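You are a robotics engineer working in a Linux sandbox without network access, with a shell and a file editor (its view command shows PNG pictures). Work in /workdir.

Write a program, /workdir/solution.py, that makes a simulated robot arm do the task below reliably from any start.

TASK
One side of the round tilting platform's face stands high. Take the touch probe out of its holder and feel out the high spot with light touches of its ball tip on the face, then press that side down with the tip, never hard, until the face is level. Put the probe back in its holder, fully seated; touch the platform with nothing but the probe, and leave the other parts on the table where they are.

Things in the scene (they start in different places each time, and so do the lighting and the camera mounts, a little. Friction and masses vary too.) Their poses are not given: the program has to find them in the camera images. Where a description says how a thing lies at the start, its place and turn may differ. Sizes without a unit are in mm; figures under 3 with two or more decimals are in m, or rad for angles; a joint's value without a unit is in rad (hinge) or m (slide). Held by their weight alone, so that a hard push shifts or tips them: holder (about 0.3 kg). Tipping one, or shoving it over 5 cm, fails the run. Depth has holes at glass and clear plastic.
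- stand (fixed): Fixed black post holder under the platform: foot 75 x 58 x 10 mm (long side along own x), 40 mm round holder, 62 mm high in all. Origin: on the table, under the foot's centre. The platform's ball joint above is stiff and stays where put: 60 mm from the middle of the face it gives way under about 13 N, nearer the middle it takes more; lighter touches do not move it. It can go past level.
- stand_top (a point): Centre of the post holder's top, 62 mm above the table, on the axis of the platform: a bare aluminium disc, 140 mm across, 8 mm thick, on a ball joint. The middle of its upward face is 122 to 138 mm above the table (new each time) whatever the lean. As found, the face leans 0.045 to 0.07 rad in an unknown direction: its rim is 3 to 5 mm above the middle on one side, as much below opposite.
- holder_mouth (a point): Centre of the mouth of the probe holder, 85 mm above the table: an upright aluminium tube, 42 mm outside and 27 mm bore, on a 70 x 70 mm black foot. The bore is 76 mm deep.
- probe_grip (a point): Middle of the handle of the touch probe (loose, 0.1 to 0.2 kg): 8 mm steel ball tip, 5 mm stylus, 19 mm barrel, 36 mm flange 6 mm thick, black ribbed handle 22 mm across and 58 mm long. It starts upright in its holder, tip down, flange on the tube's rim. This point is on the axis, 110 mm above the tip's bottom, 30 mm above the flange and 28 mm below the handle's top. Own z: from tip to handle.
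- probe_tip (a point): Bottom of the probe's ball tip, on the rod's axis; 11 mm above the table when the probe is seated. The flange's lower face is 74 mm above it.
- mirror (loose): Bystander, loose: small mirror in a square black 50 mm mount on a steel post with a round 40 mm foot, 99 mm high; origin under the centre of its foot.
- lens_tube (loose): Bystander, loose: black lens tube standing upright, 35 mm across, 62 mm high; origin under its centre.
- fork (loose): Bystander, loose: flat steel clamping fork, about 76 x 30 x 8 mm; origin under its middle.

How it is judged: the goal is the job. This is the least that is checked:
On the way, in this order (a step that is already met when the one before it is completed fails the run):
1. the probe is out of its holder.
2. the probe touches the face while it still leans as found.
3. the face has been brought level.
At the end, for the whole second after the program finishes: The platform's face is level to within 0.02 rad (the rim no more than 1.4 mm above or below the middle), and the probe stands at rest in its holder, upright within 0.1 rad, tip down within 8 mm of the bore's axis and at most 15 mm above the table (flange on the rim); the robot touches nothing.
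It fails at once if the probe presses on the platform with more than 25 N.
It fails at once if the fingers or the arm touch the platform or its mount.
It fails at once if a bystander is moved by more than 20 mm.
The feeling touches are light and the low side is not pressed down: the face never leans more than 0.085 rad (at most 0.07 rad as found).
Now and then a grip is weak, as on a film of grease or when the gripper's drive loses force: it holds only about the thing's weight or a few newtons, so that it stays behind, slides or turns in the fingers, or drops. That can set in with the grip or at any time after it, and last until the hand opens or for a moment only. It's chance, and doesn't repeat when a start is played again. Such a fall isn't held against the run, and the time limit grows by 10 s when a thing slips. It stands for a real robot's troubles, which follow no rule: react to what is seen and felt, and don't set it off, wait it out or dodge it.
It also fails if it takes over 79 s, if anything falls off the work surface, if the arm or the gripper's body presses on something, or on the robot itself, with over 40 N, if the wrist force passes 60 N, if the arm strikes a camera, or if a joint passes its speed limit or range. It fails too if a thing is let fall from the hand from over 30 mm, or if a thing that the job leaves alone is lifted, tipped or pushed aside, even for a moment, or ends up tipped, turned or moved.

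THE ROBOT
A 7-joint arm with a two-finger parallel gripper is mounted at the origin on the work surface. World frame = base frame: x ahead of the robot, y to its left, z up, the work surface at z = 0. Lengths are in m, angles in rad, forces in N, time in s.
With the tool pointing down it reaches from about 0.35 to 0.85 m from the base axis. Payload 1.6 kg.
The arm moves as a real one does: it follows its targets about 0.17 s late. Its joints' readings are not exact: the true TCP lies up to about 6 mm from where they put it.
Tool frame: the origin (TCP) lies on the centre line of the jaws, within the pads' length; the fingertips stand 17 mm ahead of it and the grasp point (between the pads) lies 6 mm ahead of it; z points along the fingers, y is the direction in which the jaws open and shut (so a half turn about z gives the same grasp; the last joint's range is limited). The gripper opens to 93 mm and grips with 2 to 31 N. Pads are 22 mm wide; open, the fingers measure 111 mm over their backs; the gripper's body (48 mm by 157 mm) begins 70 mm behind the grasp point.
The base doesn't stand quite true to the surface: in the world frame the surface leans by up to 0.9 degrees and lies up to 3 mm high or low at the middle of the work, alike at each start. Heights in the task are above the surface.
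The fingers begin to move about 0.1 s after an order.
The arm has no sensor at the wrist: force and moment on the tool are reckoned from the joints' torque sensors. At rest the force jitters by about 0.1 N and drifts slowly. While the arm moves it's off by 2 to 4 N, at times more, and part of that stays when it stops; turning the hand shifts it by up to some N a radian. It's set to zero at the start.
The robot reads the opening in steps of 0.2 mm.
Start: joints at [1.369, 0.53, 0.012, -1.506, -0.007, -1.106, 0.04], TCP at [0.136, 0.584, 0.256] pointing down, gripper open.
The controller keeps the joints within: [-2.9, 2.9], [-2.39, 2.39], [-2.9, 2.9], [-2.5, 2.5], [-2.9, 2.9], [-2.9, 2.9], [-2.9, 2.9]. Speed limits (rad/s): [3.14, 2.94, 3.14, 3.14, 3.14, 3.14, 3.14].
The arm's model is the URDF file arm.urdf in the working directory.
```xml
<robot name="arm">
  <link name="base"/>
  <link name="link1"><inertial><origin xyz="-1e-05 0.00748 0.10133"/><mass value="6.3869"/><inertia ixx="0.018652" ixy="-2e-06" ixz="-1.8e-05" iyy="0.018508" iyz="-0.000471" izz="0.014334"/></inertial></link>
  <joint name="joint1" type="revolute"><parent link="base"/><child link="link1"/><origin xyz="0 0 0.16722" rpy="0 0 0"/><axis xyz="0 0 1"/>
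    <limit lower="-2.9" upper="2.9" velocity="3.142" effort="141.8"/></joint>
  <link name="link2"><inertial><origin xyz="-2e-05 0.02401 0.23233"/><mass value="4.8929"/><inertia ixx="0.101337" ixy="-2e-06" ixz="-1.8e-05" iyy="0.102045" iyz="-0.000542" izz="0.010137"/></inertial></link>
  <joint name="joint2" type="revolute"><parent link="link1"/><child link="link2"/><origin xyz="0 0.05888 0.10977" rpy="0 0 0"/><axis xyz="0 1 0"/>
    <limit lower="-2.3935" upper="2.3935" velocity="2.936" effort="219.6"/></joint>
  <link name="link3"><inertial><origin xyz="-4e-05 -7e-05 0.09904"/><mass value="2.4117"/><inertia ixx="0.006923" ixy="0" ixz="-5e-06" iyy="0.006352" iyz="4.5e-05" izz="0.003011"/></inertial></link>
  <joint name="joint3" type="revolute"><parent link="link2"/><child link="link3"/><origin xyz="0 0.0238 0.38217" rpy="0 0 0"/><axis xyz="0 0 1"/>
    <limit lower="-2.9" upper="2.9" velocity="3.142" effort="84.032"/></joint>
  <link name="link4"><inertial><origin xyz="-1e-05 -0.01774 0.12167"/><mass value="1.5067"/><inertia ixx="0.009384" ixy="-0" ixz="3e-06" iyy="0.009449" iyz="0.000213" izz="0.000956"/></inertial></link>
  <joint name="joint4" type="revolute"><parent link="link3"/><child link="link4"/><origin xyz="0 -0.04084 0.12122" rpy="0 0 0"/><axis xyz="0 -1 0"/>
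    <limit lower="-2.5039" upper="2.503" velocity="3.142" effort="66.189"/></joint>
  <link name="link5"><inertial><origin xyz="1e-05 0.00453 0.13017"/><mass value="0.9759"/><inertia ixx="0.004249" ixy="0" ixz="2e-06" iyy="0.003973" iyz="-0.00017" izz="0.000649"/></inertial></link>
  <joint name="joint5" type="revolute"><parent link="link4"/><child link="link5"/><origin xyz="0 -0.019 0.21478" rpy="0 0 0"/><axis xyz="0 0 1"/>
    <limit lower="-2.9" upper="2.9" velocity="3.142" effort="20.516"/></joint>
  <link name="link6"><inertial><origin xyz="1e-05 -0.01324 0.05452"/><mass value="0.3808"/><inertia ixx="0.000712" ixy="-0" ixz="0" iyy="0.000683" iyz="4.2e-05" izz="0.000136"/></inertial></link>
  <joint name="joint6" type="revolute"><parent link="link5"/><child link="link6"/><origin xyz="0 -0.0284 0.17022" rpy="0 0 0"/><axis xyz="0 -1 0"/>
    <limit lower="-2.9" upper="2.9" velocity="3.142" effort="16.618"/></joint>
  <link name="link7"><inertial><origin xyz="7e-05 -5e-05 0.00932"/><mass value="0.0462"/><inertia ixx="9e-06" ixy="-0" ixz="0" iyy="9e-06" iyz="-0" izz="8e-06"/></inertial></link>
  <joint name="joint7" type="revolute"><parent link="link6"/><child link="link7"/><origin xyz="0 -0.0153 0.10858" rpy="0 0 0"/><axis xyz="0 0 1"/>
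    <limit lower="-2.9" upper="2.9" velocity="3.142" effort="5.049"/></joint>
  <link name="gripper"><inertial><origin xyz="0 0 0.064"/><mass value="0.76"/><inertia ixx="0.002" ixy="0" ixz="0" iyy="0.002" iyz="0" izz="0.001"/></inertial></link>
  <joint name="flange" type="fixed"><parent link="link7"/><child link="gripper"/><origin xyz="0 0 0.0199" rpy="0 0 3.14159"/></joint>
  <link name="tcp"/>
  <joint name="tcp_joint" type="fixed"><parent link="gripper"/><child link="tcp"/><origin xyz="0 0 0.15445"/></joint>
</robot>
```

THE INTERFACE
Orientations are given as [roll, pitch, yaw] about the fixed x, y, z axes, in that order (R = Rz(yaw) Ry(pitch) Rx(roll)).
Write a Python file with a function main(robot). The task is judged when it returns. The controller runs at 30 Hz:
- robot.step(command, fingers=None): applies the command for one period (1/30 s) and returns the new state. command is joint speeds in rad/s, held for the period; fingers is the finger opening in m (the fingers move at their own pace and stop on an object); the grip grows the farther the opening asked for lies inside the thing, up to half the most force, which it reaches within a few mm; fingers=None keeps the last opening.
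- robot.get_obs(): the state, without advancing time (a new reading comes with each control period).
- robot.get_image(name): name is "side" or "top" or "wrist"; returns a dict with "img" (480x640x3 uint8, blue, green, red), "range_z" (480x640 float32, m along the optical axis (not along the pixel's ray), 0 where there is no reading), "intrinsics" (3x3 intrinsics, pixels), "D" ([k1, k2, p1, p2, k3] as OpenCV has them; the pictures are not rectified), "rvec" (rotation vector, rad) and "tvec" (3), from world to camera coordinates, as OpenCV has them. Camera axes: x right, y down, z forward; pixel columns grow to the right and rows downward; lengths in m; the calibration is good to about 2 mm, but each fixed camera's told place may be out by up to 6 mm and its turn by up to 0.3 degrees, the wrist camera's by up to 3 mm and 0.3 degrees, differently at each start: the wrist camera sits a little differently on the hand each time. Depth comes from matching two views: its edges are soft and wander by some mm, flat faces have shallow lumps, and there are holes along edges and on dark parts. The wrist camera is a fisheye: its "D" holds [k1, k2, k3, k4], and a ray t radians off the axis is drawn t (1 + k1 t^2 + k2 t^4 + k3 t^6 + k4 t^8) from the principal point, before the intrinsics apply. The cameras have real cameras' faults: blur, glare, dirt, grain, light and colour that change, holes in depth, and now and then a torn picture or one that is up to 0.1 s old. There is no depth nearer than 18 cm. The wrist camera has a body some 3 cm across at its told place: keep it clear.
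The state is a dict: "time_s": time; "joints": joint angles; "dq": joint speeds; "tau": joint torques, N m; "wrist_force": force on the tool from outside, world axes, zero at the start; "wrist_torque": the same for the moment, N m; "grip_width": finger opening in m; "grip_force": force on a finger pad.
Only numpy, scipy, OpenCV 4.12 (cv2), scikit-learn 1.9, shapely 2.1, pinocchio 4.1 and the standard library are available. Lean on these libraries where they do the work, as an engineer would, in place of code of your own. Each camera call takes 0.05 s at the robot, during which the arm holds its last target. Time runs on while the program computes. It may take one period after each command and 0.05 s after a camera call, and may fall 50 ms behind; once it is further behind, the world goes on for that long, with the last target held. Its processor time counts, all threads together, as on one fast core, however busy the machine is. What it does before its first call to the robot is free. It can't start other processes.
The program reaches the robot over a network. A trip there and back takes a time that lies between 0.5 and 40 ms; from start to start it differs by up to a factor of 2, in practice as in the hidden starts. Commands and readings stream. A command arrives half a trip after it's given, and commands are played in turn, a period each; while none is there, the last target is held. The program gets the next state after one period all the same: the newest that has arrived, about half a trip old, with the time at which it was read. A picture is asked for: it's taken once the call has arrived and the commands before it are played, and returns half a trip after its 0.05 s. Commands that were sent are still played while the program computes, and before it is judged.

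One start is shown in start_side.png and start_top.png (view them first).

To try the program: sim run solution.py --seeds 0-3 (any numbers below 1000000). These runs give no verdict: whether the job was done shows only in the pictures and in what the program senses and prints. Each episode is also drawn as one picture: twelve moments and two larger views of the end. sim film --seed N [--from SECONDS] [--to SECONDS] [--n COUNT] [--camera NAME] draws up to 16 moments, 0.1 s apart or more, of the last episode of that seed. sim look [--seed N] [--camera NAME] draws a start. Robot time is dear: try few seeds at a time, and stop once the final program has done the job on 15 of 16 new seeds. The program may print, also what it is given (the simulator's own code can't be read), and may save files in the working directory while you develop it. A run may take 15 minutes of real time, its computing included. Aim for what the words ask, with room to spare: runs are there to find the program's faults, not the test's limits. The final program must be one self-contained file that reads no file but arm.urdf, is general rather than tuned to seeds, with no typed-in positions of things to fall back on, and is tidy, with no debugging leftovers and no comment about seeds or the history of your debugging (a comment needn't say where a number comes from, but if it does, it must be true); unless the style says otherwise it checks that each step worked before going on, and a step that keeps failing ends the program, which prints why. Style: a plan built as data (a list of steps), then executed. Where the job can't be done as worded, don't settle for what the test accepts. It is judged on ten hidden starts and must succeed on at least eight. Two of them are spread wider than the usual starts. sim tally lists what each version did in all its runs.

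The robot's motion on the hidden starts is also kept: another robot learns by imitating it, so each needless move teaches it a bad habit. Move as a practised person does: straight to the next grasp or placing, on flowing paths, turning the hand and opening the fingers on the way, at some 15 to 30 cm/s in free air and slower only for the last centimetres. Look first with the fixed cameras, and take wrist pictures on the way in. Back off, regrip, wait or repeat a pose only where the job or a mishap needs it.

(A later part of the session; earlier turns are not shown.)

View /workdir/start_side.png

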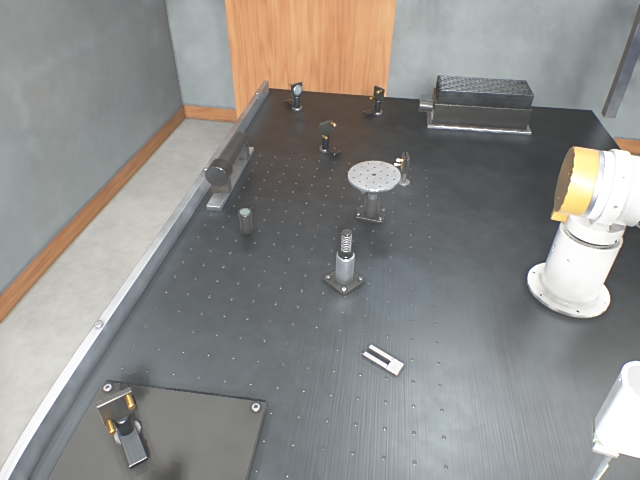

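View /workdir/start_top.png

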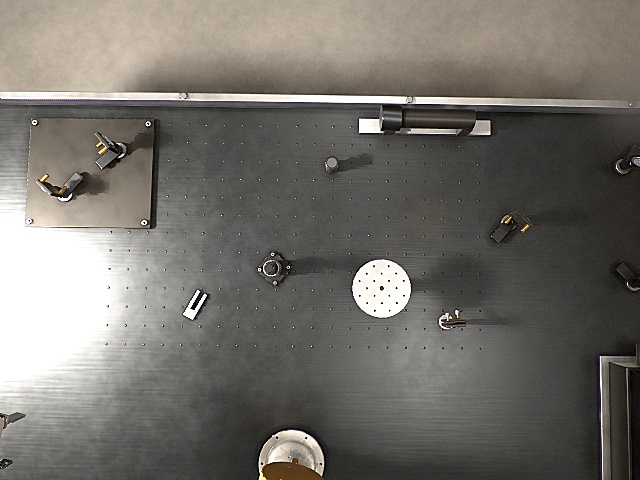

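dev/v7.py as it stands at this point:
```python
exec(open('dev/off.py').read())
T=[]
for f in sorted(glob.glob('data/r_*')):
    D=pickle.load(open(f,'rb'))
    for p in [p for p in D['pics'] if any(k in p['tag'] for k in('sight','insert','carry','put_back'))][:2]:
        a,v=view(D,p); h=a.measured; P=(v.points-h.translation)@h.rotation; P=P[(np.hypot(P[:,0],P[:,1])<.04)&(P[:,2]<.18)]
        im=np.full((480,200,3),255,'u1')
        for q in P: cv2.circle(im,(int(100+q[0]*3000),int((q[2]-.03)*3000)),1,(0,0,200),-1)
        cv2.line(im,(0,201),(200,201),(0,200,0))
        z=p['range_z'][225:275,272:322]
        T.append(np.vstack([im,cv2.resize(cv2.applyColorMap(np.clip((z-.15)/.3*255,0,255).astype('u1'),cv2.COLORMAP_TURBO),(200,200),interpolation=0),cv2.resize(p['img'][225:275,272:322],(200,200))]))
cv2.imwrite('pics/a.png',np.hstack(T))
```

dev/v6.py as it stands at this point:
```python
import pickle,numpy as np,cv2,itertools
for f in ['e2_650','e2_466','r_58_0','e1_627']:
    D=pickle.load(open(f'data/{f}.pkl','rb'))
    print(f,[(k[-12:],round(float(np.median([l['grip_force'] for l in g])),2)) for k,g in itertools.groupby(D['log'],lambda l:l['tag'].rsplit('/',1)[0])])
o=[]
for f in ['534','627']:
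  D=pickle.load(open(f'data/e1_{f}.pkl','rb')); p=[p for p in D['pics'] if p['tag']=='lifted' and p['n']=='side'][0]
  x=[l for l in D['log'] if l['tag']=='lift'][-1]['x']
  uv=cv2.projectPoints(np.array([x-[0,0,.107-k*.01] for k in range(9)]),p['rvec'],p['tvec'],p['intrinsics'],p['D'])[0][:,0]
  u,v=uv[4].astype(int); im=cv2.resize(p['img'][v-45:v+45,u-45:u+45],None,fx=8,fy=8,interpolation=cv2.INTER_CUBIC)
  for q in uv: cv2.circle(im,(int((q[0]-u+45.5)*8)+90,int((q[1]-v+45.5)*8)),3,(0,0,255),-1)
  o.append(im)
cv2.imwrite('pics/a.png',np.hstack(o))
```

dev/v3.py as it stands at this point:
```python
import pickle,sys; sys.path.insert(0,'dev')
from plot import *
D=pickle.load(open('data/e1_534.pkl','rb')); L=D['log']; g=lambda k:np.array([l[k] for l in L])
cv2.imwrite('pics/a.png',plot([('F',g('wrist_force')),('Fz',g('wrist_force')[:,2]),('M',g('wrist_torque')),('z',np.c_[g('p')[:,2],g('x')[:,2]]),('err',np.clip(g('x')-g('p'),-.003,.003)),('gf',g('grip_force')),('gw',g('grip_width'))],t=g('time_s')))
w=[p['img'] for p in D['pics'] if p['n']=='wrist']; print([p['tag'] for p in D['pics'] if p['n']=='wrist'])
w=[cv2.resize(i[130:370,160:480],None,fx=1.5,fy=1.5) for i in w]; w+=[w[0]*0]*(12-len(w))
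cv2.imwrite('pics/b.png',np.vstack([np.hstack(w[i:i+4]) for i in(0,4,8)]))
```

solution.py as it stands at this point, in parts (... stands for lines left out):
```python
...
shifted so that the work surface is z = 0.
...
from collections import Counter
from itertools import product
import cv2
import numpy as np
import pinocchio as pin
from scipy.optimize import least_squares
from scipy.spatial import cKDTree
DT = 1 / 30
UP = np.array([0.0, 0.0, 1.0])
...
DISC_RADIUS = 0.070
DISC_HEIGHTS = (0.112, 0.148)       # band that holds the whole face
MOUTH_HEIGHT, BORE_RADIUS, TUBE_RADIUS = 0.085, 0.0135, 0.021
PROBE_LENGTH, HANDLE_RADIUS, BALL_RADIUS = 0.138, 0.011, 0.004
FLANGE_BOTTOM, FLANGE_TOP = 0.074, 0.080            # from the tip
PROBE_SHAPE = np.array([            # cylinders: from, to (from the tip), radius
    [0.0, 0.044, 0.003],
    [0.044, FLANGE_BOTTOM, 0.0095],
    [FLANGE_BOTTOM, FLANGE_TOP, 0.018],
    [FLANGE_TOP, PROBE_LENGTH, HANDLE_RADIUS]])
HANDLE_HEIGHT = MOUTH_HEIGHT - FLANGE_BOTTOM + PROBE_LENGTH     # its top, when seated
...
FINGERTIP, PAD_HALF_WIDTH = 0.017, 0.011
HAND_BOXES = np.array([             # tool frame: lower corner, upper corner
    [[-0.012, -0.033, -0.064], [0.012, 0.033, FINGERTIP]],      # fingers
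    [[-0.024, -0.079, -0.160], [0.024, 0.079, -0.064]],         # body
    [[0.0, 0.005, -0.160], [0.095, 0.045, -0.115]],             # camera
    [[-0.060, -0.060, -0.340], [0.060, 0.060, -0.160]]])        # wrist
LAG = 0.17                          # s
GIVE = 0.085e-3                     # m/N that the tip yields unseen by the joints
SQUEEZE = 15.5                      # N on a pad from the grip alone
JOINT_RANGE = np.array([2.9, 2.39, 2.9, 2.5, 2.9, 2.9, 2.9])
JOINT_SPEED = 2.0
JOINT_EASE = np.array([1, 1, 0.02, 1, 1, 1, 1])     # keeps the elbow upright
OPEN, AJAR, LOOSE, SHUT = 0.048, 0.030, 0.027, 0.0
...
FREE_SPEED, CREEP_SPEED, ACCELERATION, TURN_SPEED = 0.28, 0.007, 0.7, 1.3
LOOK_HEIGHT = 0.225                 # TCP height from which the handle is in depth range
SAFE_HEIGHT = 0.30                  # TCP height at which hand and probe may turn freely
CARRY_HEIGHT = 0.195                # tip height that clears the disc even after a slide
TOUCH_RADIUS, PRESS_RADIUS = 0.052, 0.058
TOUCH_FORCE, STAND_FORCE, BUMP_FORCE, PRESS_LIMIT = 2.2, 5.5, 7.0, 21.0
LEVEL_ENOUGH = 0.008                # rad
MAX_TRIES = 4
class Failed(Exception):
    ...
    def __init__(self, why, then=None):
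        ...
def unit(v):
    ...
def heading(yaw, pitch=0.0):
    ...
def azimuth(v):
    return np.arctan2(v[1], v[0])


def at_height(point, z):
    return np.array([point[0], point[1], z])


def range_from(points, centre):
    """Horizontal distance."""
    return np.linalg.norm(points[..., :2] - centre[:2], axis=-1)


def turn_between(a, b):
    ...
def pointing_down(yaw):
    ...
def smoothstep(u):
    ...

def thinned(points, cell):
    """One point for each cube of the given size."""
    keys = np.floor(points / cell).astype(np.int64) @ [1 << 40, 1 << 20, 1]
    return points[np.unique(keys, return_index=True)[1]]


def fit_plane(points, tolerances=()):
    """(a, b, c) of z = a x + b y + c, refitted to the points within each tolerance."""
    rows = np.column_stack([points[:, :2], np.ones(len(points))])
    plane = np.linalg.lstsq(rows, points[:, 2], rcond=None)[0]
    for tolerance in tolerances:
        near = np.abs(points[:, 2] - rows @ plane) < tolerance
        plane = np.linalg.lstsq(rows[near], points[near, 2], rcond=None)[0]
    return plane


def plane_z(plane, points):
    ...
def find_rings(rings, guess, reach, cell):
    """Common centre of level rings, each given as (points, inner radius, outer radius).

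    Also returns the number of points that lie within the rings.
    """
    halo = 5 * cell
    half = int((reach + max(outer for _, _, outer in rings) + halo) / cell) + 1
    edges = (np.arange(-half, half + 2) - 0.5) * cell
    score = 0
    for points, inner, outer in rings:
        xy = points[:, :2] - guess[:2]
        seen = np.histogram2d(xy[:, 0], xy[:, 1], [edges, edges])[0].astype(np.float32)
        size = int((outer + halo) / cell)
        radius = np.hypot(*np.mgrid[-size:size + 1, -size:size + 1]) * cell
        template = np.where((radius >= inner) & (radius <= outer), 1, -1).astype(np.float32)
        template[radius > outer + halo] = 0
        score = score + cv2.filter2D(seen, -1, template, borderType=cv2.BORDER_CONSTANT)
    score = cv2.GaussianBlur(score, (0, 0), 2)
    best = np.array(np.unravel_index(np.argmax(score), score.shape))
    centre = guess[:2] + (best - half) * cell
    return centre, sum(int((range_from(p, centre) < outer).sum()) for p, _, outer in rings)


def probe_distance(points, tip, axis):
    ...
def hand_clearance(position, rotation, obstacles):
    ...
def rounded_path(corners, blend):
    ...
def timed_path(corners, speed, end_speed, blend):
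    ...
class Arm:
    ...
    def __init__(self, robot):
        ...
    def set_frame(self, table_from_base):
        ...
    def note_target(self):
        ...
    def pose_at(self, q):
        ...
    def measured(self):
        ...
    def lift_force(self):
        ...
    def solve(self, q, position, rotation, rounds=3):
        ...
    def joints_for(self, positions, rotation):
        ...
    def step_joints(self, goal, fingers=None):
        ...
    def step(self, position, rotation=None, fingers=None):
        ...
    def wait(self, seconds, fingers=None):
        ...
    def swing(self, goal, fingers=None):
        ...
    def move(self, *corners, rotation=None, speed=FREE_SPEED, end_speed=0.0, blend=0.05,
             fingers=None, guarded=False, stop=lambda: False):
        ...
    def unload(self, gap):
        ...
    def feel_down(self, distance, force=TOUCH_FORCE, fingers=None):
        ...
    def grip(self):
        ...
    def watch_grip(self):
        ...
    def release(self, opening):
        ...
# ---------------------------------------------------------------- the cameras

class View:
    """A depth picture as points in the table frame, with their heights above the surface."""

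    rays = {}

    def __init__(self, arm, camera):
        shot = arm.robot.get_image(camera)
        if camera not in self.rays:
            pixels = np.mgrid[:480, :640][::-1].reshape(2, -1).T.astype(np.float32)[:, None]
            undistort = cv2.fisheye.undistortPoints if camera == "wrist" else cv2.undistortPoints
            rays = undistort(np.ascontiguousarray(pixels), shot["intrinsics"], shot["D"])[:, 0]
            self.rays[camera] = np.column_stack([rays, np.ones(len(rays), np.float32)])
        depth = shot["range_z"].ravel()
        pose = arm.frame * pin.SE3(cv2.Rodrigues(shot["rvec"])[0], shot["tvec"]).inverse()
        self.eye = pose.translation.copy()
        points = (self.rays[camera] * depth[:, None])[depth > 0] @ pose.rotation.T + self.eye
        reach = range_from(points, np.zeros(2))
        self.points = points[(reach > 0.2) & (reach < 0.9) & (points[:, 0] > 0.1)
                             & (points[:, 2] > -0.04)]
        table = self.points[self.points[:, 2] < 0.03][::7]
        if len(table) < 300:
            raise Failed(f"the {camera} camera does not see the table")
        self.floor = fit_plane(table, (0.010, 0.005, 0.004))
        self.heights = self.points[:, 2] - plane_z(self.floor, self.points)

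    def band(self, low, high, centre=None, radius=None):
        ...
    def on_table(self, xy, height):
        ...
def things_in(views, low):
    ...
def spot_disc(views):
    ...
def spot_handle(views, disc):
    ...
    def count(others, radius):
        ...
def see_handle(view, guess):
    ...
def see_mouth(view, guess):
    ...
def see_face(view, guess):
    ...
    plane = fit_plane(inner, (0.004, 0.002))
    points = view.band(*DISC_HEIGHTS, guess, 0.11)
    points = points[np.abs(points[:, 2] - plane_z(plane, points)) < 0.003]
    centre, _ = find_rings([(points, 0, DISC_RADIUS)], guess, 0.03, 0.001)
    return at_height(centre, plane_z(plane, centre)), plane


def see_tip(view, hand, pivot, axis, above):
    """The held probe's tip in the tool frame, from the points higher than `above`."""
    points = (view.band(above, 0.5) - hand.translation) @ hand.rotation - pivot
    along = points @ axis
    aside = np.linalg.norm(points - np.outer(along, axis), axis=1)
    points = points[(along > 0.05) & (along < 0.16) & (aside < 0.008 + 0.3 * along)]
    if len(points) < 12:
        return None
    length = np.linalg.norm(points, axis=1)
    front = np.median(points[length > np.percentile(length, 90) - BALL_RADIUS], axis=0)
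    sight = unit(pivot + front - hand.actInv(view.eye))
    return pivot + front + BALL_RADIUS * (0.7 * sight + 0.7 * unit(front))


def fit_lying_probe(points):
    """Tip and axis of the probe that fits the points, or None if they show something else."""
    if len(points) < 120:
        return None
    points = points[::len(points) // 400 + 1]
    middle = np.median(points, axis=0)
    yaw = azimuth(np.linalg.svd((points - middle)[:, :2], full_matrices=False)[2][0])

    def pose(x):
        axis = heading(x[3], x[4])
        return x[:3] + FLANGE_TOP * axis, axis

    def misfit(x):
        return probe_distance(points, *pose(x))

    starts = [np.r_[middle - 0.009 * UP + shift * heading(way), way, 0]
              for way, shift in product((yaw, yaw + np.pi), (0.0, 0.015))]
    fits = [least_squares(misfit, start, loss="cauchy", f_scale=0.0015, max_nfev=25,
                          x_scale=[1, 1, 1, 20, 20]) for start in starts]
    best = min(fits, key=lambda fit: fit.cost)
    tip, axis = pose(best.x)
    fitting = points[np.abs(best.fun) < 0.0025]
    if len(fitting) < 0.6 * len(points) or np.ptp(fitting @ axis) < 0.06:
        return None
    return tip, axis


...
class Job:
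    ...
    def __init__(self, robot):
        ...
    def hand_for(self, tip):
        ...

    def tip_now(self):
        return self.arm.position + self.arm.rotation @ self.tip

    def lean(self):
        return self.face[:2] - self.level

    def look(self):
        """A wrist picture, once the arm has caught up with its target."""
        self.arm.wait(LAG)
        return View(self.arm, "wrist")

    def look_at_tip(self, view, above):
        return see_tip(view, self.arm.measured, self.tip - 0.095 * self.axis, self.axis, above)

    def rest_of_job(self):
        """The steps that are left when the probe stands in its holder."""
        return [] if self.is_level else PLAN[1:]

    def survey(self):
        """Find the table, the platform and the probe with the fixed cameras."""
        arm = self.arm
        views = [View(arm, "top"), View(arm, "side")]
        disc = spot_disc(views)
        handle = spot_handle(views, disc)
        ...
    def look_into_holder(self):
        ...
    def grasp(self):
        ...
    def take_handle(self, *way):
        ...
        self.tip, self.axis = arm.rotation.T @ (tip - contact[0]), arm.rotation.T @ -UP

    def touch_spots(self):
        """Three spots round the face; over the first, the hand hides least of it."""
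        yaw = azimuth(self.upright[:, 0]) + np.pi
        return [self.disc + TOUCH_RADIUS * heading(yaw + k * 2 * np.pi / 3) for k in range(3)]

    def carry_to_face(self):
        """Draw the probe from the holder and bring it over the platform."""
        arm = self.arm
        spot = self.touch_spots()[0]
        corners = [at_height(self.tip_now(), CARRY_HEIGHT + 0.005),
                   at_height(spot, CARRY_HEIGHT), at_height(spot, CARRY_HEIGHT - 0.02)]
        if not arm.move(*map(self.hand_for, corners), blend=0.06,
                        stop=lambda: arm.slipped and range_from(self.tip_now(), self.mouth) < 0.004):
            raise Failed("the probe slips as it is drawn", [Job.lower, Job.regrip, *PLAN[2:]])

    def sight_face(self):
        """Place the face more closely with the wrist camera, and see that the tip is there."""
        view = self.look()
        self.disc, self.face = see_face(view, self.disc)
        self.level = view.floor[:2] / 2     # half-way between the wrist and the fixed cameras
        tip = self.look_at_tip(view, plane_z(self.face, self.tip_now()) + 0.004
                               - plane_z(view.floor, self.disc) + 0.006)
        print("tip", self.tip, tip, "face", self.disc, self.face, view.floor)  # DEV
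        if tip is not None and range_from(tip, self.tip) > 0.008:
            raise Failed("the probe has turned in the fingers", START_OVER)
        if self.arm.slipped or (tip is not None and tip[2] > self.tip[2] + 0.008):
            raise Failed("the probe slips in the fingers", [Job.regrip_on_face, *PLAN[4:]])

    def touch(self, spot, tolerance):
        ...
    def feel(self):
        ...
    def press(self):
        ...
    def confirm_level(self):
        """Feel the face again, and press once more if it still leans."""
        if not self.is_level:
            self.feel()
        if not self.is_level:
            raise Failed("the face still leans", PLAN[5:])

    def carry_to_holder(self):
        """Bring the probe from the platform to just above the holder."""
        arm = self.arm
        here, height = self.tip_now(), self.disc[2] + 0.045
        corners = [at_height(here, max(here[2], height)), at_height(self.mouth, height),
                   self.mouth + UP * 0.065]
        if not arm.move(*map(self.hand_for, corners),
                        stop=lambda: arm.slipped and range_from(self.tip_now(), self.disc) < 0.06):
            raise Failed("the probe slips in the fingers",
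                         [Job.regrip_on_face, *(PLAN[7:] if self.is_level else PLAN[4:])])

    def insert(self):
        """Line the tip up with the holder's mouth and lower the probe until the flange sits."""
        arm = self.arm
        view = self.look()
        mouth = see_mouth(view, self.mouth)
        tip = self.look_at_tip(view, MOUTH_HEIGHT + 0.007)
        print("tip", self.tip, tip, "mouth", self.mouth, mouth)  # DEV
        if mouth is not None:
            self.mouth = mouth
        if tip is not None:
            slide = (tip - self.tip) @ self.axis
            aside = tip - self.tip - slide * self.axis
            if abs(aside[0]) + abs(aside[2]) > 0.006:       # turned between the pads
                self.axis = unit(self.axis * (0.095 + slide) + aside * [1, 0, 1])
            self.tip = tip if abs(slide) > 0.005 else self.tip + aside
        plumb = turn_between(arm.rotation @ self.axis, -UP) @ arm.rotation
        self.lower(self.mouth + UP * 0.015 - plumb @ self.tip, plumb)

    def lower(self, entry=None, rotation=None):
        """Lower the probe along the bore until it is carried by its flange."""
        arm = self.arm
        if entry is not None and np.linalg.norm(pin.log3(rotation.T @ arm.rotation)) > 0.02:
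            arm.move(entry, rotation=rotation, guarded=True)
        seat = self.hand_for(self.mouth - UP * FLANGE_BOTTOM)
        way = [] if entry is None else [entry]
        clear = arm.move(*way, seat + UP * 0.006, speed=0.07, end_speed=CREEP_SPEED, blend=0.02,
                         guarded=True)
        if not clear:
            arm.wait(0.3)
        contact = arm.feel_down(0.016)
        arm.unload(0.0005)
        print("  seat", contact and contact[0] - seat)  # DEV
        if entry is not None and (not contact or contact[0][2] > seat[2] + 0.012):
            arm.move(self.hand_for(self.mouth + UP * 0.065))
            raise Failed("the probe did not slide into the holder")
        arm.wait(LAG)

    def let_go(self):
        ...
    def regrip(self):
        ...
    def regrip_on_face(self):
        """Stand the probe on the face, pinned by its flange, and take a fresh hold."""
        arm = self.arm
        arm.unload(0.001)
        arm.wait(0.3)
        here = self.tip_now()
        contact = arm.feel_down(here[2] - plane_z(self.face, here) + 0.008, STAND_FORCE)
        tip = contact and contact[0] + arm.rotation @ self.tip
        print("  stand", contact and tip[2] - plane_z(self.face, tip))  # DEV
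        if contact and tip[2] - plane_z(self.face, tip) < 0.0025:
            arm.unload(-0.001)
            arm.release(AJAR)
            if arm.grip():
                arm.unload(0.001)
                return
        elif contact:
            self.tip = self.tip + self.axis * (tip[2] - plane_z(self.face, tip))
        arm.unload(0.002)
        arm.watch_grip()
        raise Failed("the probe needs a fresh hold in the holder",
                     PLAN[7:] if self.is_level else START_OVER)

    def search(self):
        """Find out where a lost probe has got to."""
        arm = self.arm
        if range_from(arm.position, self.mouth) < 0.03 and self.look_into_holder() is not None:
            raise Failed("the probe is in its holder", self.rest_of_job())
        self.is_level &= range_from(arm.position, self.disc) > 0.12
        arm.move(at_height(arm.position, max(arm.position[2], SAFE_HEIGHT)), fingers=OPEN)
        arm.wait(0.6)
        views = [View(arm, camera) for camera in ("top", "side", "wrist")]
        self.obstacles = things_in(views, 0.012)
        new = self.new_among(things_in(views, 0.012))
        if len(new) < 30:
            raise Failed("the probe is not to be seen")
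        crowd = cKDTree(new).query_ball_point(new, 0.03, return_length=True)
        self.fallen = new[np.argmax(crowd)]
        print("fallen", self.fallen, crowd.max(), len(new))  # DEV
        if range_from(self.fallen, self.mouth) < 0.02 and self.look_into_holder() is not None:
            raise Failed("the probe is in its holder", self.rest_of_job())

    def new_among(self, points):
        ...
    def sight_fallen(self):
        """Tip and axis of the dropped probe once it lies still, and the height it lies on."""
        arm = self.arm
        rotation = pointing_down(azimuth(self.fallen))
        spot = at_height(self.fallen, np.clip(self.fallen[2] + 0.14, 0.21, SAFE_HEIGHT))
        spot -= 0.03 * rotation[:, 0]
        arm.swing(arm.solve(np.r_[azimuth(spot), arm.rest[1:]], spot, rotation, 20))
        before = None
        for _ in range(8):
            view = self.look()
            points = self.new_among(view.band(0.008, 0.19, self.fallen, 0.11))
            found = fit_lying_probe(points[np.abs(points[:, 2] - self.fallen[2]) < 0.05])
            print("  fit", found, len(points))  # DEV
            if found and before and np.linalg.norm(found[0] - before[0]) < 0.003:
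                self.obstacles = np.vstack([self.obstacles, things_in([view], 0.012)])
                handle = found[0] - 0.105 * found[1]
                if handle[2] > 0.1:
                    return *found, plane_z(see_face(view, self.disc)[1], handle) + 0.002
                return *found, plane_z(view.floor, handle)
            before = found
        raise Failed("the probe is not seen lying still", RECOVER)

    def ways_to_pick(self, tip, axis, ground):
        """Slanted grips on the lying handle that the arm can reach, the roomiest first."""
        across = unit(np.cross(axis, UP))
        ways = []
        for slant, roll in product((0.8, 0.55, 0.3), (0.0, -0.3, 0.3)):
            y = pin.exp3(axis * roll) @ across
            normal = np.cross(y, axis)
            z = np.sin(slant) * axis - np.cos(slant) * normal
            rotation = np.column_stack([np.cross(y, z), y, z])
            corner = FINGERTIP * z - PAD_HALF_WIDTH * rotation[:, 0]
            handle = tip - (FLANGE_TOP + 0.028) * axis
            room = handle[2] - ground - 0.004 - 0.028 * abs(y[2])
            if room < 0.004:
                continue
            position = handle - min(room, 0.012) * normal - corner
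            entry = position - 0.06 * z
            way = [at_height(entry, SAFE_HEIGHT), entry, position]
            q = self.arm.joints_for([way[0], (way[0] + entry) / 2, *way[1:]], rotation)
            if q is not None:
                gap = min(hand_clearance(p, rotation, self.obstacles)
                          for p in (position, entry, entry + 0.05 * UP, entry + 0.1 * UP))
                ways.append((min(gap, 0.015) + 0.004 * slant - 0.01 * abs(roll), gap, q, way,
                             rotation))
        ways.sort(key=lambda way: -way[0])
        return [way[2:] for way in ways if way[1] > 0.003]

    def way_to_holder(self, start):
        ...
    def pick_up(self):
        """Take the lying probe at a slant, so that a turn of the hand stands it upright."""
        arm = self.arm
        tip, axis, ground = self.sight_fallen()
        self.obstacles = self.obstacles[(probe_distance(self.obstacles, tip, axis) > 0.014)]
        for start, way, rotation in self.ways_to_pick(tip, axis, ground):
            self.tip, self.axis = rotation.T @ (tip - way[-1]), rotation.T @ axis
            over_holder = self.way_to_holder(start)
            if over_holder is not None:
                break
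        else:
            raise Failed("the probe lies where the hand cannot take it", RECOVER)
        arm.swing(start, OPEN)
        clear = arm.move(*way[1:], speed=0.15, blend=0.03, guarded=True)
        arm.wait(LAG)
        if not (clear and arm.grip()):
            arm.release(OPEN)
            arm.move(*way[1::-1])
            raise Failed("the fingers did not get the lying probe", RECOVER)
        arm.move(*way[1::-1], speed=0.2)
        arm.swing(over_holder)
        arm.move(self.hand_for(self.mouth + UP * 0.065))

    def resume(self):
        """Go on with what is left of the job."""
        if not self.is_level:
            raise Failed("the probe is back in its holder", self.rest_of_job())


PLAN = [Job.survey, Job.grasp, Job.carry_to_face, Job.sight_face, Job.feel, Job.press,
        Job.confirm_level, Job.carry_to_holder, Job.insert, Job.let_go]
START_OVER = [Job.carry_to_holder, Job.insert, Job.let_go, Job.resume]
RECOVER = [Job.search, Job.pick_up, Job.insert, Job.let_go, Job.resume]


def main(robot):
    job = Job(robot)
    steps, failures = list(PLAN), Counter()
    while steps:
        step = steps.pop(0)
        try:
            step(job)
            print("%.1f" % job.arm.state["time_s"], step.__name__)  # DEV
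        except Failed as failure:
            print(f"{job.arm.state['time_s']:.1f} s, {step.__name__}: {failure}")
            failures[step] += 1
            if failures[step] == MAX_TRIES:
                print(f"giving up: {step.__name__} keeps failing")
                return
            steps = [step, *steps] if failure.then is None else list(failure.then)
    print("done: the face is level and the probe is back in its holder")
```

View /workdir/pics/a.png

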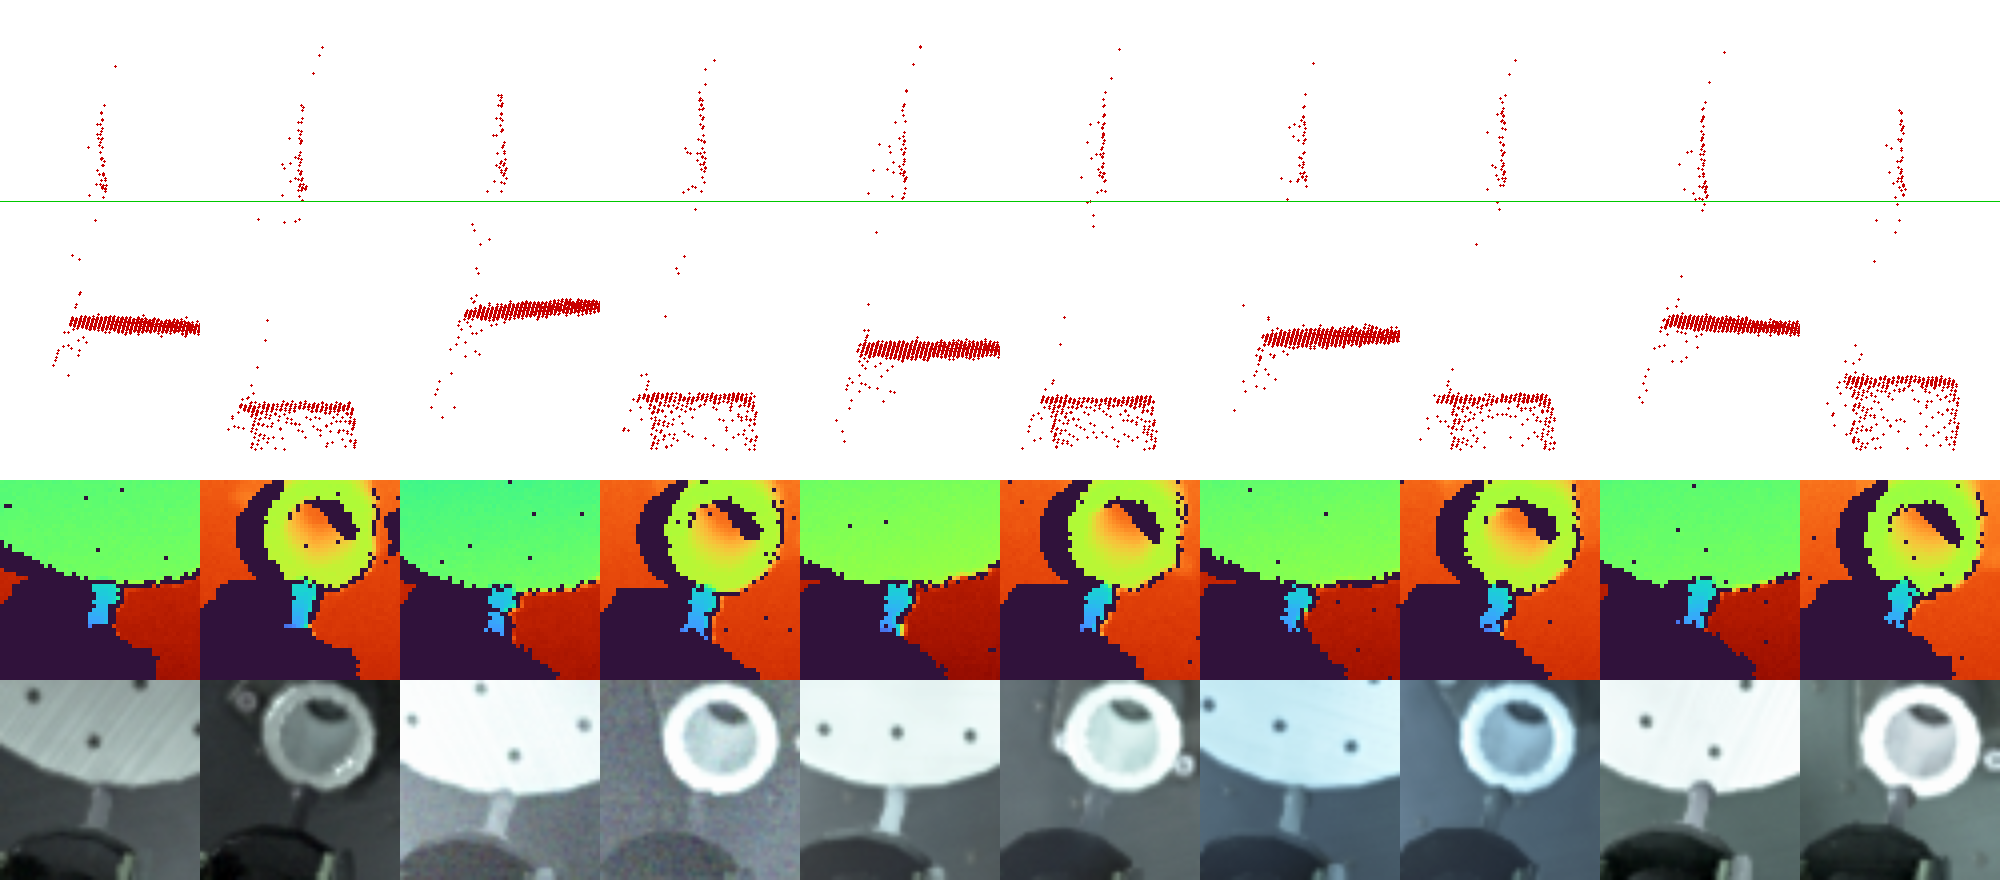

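```bash
cd /workdir; python3 - <<'E'
import re
s=open('solution.py').read()
a=s.index("def see_tip"); b=s.index("def fit_lying_probe")
s=s[:a]+'''def see_tip(view, hand, pivot, axis, above):
    """The held probe's tip in the tool frame, from the points higher than `above`."""
    points = (view.points[view.points[:, 2] > above] - hand.translation) @ hand.rotation - pivot
    along = points @ axis
    aside = np.linalg.norm(points - np.outer(along, axis), axis=1)
    points = points[(along > 0.05) & (along < 0.16) & (aside < 0.008 + 0.3 * along)]
    # Soft depth edges leave a thin trail of points behind the ball.
    points = points[cKDTree(points).query_ball_point(points, 0.004, return_length=True) >= 7]
    if len(points) < 15:
        return None
    length = np.linalg.norm(points, axis=1)
    end = np.percentile(length, 95)
    stylus = np.median(points[length > end - 0.015], axis=0)
    sight = unit(pivot + stylus - hand.actInv(view.eye))
    return pivot + unit(stylus + BALL_RADIUS / 2 * sight) * (end + BALL_RADIUS)


'''+s[b:]
s=s.replace('''plane_z(self.face, self.tip_now()) + 0.004
                               - plane_z(view.floor, self.disc) + 0.006)''','self.disc[2] + 0.008)')
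s=s.replace("self.look_at_tip(view, MOUTH_HEIGHT + 0.007)","self.look_at_tip(view, self.mouth[2] + 0.007)")
s=s.replace("arm.feel_down(0.016)","arm.feel_down(0.05)")
for i,n in {1:'grasp',2:'carry_to_face',3:'sight_face',4:'feel',5:'press',7:'carry_to_holder'}.items():
    s=s.replace(f"PLAN[{i}:]",f"plan_from(Job.{n})")
s=s.replace('''    def rest_of_job(self):
        """The steps that are left when the probe stands in its holder."""
        return [] if self.is_level else plan_from(Job.grasp)

''','')
s=s.replace('raise Failed("the probe is in its holder", self.rest_of_job())','return self.resume()')
s=s.replace('''        """Go on with what is left of the job."""
        if not self.is_level:
            raise Failed("the probe is back in its holder", self.rest_of_job())
''','''        """The steps that are left once the probe stands in its holder again."""
        return [] if self.is_level else plan_from(Job.grasp)
''')
s=s.replace('''def main(robot):''','''def plan_from(step):
    return PLAN[PLAN.index(step):]


def main(robot):''')
s=s.replace('''            step(job)
''','''            then = step(job)
''').replace('''            steps = [step, *steps] if failure.then is None else list(failure.then)
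''','''            then = [step, *steps] if failure.then is None else failure.then
        if then is not None:
            steps = list(then)
''')
s=s.replace('''plan_from(Job.carry_to_holder) if self.is_level else START_OVER)''','START_OVER)')
open('solution.py','w').write(s)
E
cat > dev/v8.py <<'E'
exec(open('dev/off.py').read())
for f in sorted(glob.glob('data/r_*')):
    D=pickle.load(open(f,'rb'))
    for i,p in enumerate([p for p in D['pics'] if any(k in p['tag'] for k in('sight','insert','carry','put_back'))]):
        a,v=view(D,p); t=S.see_tip(v,a.measured,np.zeros(3),S.UP,D['disc'][2]+.008 if i==0 else D['mouth'][2]+.007); print(f,i,t)
E
python3 dev/v8.py
cat > dev/inj.py <<'E'
exec(open('dev/rec.py').read().replace('def main','def main0'))
def mk(cond,n,width):
    st={'k':0}
    def hook(s,w,f):
        if st['k'] or cond(s.job,w,s):
            st['k']+=1
            if st['k']==1: print('INJECT',s.log[-1]['time_s'])
            if st['k']<=n: return width
        return f
    return hook
E
cat > dev/drop1.py <<'E'
exec(open('dev/inj.py').read())
def main(robot): run(robot,mk(lambda j,w,s:'carry_to_face' in w and S['range_from'](j.arm.position,j.mouth)>.1,12,.026))
E
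sim run dev/drop1.py --seeds 9-10
```

```text
data/r_45_30.pkl 0 [0.0003 0.0011 0.0969]
data/r_45_30.pkl 1 [-0.0003  0.001   0.0973]
data/r_45_30.pkl 2 [-0.0002  0.0009  0.0965]
data/r_45_30.pkl 3 [-0.      0.0009  0.0974]
data/r_45_30.pkl 4 [-0.0004  0.0009  0.0968]
data/r_50_4.pkl 0 [0.0005 0.0005 0.0916]
data/r_50_4.pkl 1 [0.0004 0.0008 0.09  ]
data/r_50_4.pkl 2 [0.0002 0.001  0.0943]
data/r_50_4.pkl 3 [0.0002 0.0014 0.0923]
data/r_50_4.pkl 4 [0.     0.0008 0.0928]
data/r_55_2.pkl 0 [ 0.0008 -0.0005  0.0938]
data/r_55_2.pkl 1 [ 0.0003 -0.0008  0.0942]
data/r_55_27.pkl 0 [ 0.0007 -0.      0.0936]
data/r_55_27.pkl 1 [ 0.0004 -0.0002  0.0945]
data/r_58_0.pkl 0 [0.0006 0.0003 0.0992]
data/r_58_0.pkl 1 [-0.0001 -0.0002  0.0977]
seed 9: ran (20.19 s, 0.59 s of it while the program computed)
  peaks (forces smoothed over 0.04 s; joint_speed as a share of its limit): {'wrist_N': 8.92, 'joint_speed': 0.22}
  printed:
    0.0 survey
    6.4 grasp
    INJECT 7.525
    8.1 s, carry_to_face: the probe has slipped out of the fingers
    fallen [0.4612 0.0406 0.0188] 238 1779
    9.2 search
      fit (array([ 0.4444, -0.0683,  0.0361]), array([-0.1526, -0.9816,  0.1151])) 1122
      fit (array([ 0.4445, -0.0697,  0.0365]), array([-0.1501, -0.9817,  0.1173])) 1172
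    10.5 s, pick_up: the probe lies where the hand cannot take it
    fallen [0.4589 0.0407 0.0194] 286 1810
    12.1 search
      fit (array([ 0.4447, -0.0689,  0.0362]), array([-0.1492, -0.9821,  0.1152])) 1129
      fit (array([ 0.4447, -0.0689,  0.0361]), array([-0.1482, -0.9822,  0.1152])) 1118
    13.2 s, pick_up: the probe lies where the hand cannot take it
    fallen [0.4614 0.0407 0.022 ] 300 1928
    14.9 search
      fit (array([ 0.4446, -0.069 ,  0.0365]), array([-0.1486, -0.9819,  0.1172])) 1164
      fit (array([ 0.4445, -0.0687,  0.0364]), array([-0.1522, -0.9812,  0.1185])) 1176
    15.9 s, pick_up: the probe lies where the hand cannot take it
    fallen [0.4565 0.0174 0.0242] 273 1853
    17.5 search
      fit (array([ 0.4455, -0.0693,  0.0361]), array([-0.1419, -0.9833,  0.1141])) 1708
      fit (array([ 0.4443, -0.0692,  0.0361]), array([-0.1534, -0.9814,  0.1155])) 1715
    18.5 s, pick_up: the probe lies where the hand cannot take it
    giving up: pick_up keeps failing
    data/r_48_8.pkl grip 0.0..19.1 frame slope [ 0.004  -0.0116]
seed 10: ran (20.93 s, 0.38 s of it while the program computed)
  peaks (forces smoothed over 0.04 s; joint_speed as a share of its limit): {'wrist_N': 8.98, 'joint_speed': 0.28}
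  printed:
    0.0 survey
    7.3 grasp
    INJECT 8.4667
    9.1 s, carry_to_face: the probe has slipped out of the fingers
    fallen [ 0.5163 -0.1919  0.0242] 262 938
    10.0 search
      fit (array([ 0.5758, -0.116 ,  0.0326]), array([0.5742, 0.8106, 0.115 ])) 956
      fit (array([ 0.576 , -0.1158,  0.0331]), array([0.5728, 0.8108, 0.1201])) 927
    11.3 s, pick_up: the probe lies where the hand cannot take it
    fallen [ 0.5266 -0.1831  0.0256] 231 992
    12.9 search
      fit (array([ 0.5764, -0.1159,  0.0323]), array([0.5757, 0.8097, 0.1134])) 1080
      fit (array([ 0.5763, -0.1156,  0.0334]), array([0.5747, 0.809 , 0.1233])) 1131
    14.0 s, pick_up: the probe lies where the hand cannot take it
    fallen [ 0.5292 -0.1791  0.0315] 249 996
    15.6 search
      fit (array([ 0.5769, -0.115 ,  0.0324]), array([0.5759, 0.8099, 0.1117])) 1048
      fit (array([ 0.5761, -0.1155,  0.032 ]), array([0.5738, 0.8116, 0.1098])) 1153
    16.7 s, pick_up: the probe lies where the hand cannot take it
    fallen [ 0.5304 -0.1687  0.0252] 244 1042
    18.3 search
      fit (array([ 0.575 , -0.1148,  0.0327]), array([0.5631, 0.8182, 0.1158])) 1065
      fit (array([ 0.5752, -0.1152,  0.0328]), array([0.5682, 0.8146, 0.1167])) 1213
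    19.3 s, pick_up: the probe lies where the hand cannot take it
    giving up: pick_up keeps failing
    data/r_59_6.pkl grip 0.0..17.5 frame slope [ 0.0031 -0.0102]
seed 9 drawn, picture: /workdir/pics/film_18_9.png
seed 10 drawn, picture: /workdir/pics/film_18_10.png
2 run
```

View /workdir/pics/film_18_9.png

```bash
cd /workdir; cat > dev/v9.py <<'E'
exec(open('dev/off.py').read())
T=[]
for f in ['r_48_8','r_59_6']:
    D=pickle.load(open(f'data/{f}.pkl','rb')); r=[]
    for p in [p for p in D['pics'] if 'search' in p['tag']][:3]+[p for p in D['pics'] if 'fallen' in p['tag']][:1]:
        a,v=view(D,p); P=v.band(.012,.19); P=P[np.argsort(P[:,2])]
        im=np.zeros((450,480,3),'u1'); col=cv2.applyColorMap(np.clip(P[:,2]/.19*255,0,255).astype('u1')[:,None],cv2.COLORMAP_TURBO)[:,0]
        i=((.8-P[:,0])*900).astype(int); j=((.22-P[:,1])*900).astype(int); k=(i>=0)&(i<449)&(j>=0)&(j<479)
        for a_,b_ in((0,0),(0,1),(1,0),(1,1)): im[i[k]+a_,j[k]+b_]=col[k]
        r.append(im)
    T.append(np.hstack(r))
cv2.imwrite('pics/a.png',np.vstack(T))
E
python3 dev/v9.py
```

View /workdir/pics/a.png

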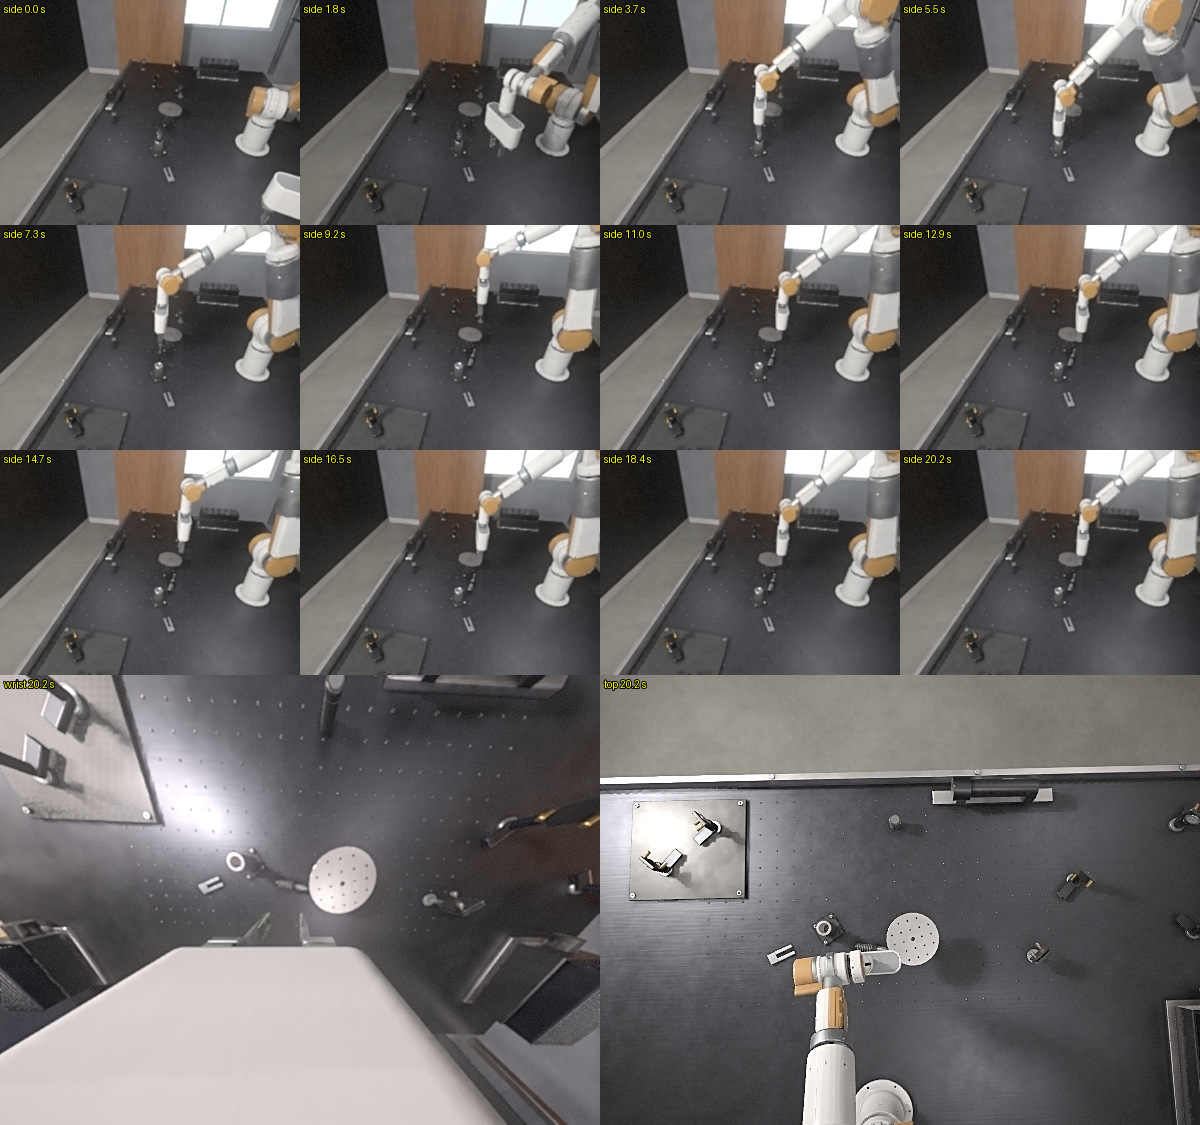

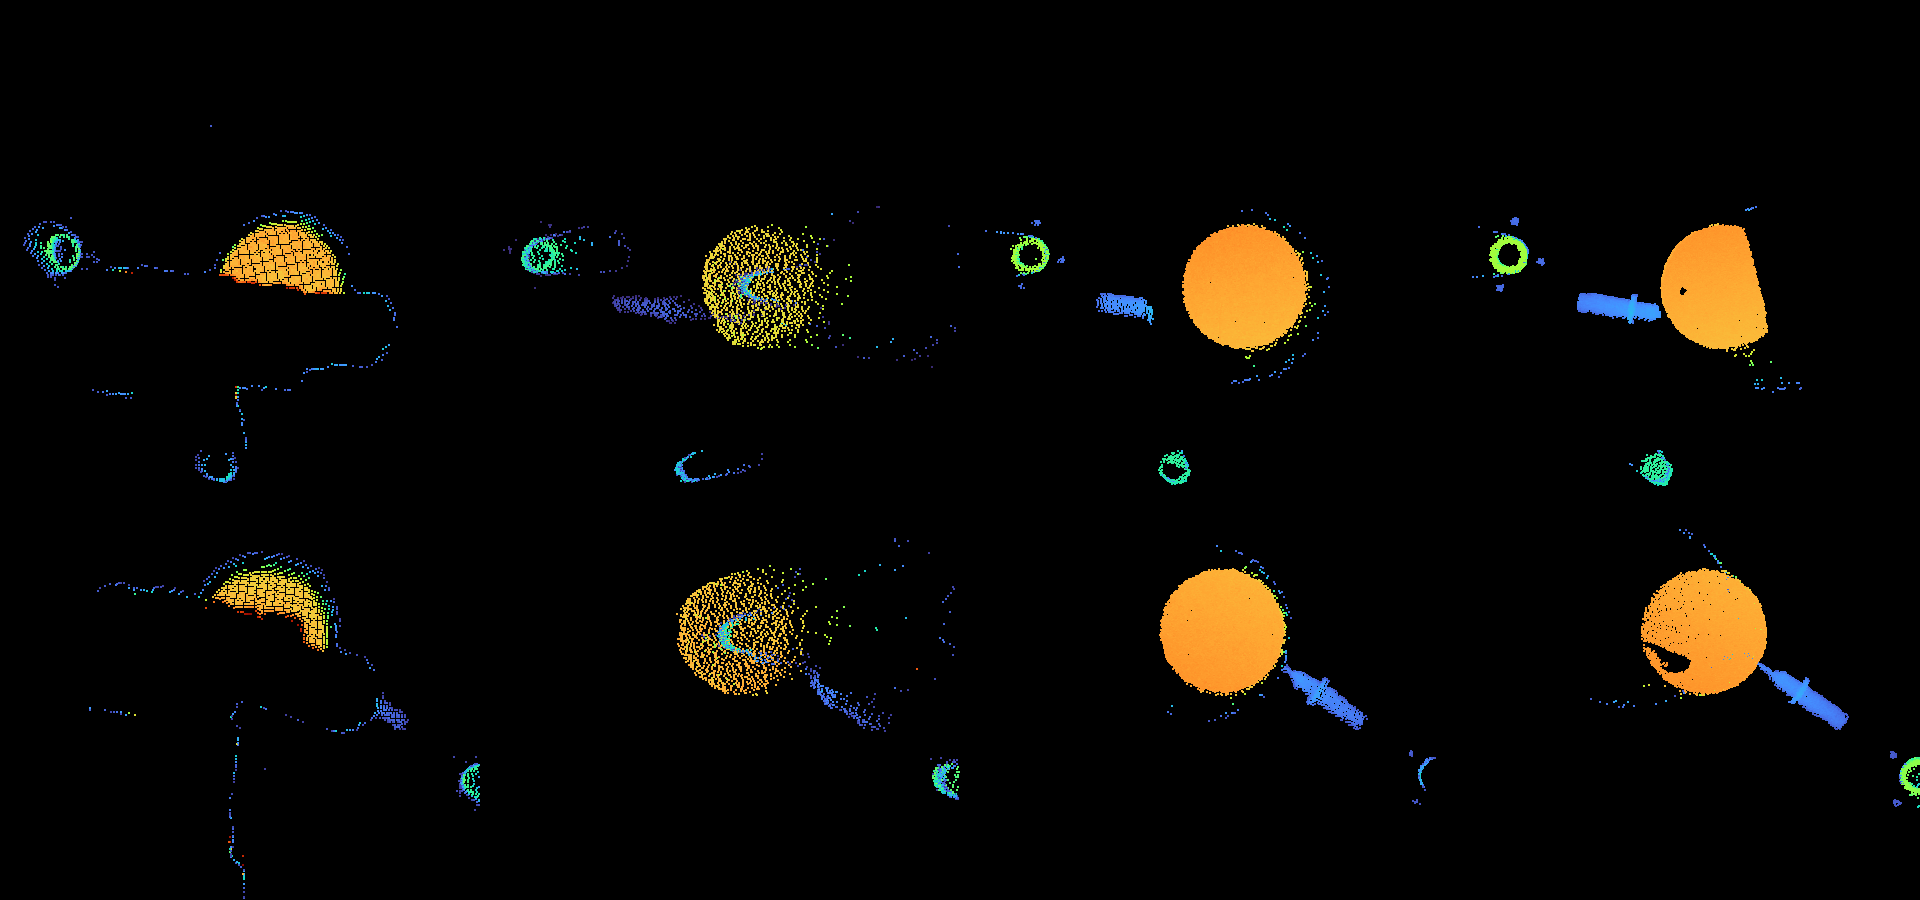

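```bash
cd /workdir; python3 - <<'E'
s=open('solution.py').read()
s=s.replace("* (end + BALL_RADIUS)","* (end + 1.5 * BALL_RADIUS)")
s=s.replace('''    def __init__(self, arm, camera):
        shot''','''    def __init__(self, arm, camera, trim_edges=False):
        shot''')
s=s.replace('''        depth = shot["range_z"].ravel()
''','''        depth = shot["range_z"]
        if trim_edges:              # soft edges put points in thin air
            window = np.ones((3, 3), np.uint8)
            nearest = cv2.erode(np.where(depth > 0, depth, np.float32(9)), window)
            whole = cv2.erode(depth, window) > 0
            depth = depth * (whole & (cv2.dilate(depth, window) - nearest < 0.025))
        depth = depth.ravel()
''')
s=s.replace('''        views = [View(arm, camera) for camera in ("top", "side", "wrist")]
        self.obstacles = things_in(views, 0.012)
        new = self.new_among(things_in(views, 0.012))
''','''        views = [View(arm, camera, trim_edges=True) for camera in ("top", "side", "wrist")]
        self.obstacles = things_in(views, 0.014)
        new = self.new_among(self.obstacles)
''')
s=s.replace('''            view = self.look()
            points = self.new_among''','''            view = self.look(trim_edges=True)
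            points = self.new_among''')
s=s.replace("def look(self):","def look(self, trim_edges=False):").replace('return View(self.arm, "wrist")','return View(self.arm, "wrist", trim_edges)')
s=s.replace("things_in([view], 0.012)","things_in([view], 0.014)")
s=s.replace('''        self.obstacles = self.obstacles[(probe_distance(self.obstacles, tip, axis) > 0.014)]
''','''        self.obstacles = np.vstack([
            self.obstacles[probe_distance(self.obstacles, tip, axis) > 0.018],
            column(self.mouth, TUBE_RADIUS, 0, self.mouth[2]),
            column(self.disc, 0.025, 0, self.disc[2] - 0.01),
            column(self.disc, DISC_RADIUS, self.disc[2] - 0.012, self.disc[2] - 0.004)])
''')
s=s.replace('''def fit_plane(''','''def column(centre, radius, low, high):
    """Points on the wall of an upright cylinder."""
    return np.array([at_height(centre + radius * heading(yaw), z) for yaw, z in
                     product(np.arange(0, 2 * np.pi, 0.005 / radius), np.linspace(low, high, 15))])


def fit_plane(''')
s=s.replace("product((0.8, 0.55, 0.3), (0.0, -0.3, 0.3))","product((0.8, 0.55, 0.3, 0.1), (0.0, -0.3, 0.3))")
s=s.replace('''                ways.append((min(gap''','''                print("   way", slant, roll, round(gap, 4), q)  # DEV
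                ways.append((min(gap''')
open('solution.py','w').write(s)
E
cat > dev/v10.py <<'E'
exec(open('dev/off.py').read())
import time
class Fake:
    def __init__(s,D): s.D=D; s.pics=D['pics']; s.i=0; s.o=dict(s.pics[0]['obs']); s.q=s.o['joints'].copy()
    def get_obs(s): return s.o
    def step(s,c,f=None): s.q=s.q+c/30; s.o=dict(s.o,joints=s.q.copy(),time_s=s.o['time_s']+1/30,grip_width=.022,grip_force=15.5); return s.o
    def get_image(s,n):
        while s.pics[s.i]['n']!=n or s.want not in s.pics[s.i]['tag']: s.i+=1
        s.i+=1; return s.pics[s.i-1]
for f in sys.argv[1:]:
    D=pickle.load(open(f'data/{f}.pkl','rb')); r=Fake(D); j=S.Job(r); r.want='survey'; j.survey(); j.mouth=D['mouth']; j.disc=D['disc']
    r.want='search'; j.search(); r.want='fallen'; t=time.time()
    try: j.pick_up(); print('ok',j.arm.q,r.o['time_s'])
    except S.Failed as e: print(e)
    print('cpu',time.time()-t)
E
python3 dev/v10.py r_48_8 r_59_6
```

```text
fallen [ 0.5228 -0.0805  0.1367] 204 1193
  fit None 1852
  fit None 1846
  fit (array([ 0.5577, -0.1626,  0.1285]), array([ 0.3357, -0.9418,  0.0181])) 1845
  fit (array([ 0.5552, -0.1621,  0.1294]), array([ 0.3165, -0.9482,  0.0271])) 1887
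the probe lies where the hand cannot take it
cpu 0.4208691120147705
fallen [ 0.5155 -0.188   0.0258] 204 479
  fit (array([ 0.5758, -0.116 ,  0.0325]), array([0.5741, 0.8109, 0.1136])) 838
  fit (array([ 0.5759, -0.1144,  0.0334]), array([0.5661, 0.8153, 0.1218])) 795
   way 0.8 0.0 0.0 [-0.8829  0.5225  0.0197 -1.6346  0.8848 -1.3936 -2.1893]
   way 0.55 0.0 0.0268 [-0.7547  0.4417  0.0176 -1.6322  0.6943 -1.2493 -1.9944]
   way 0.3 0.0 0.0565 [-0.5968  0.3942  0.0153 -1.6239  0.4521 -1.1456 -1.7422]
   way 0.1 0.0 0.03 [-0.4608  0.3856  0.0132 -1.6108  0.2306 -1.1132 -1.5124]
ok [-0.4054  0.9306  0.013  -1.1248 -0.3903 -2.0368 -0.3825] 14.458299999999959
cpu 0.3097693920135498
```

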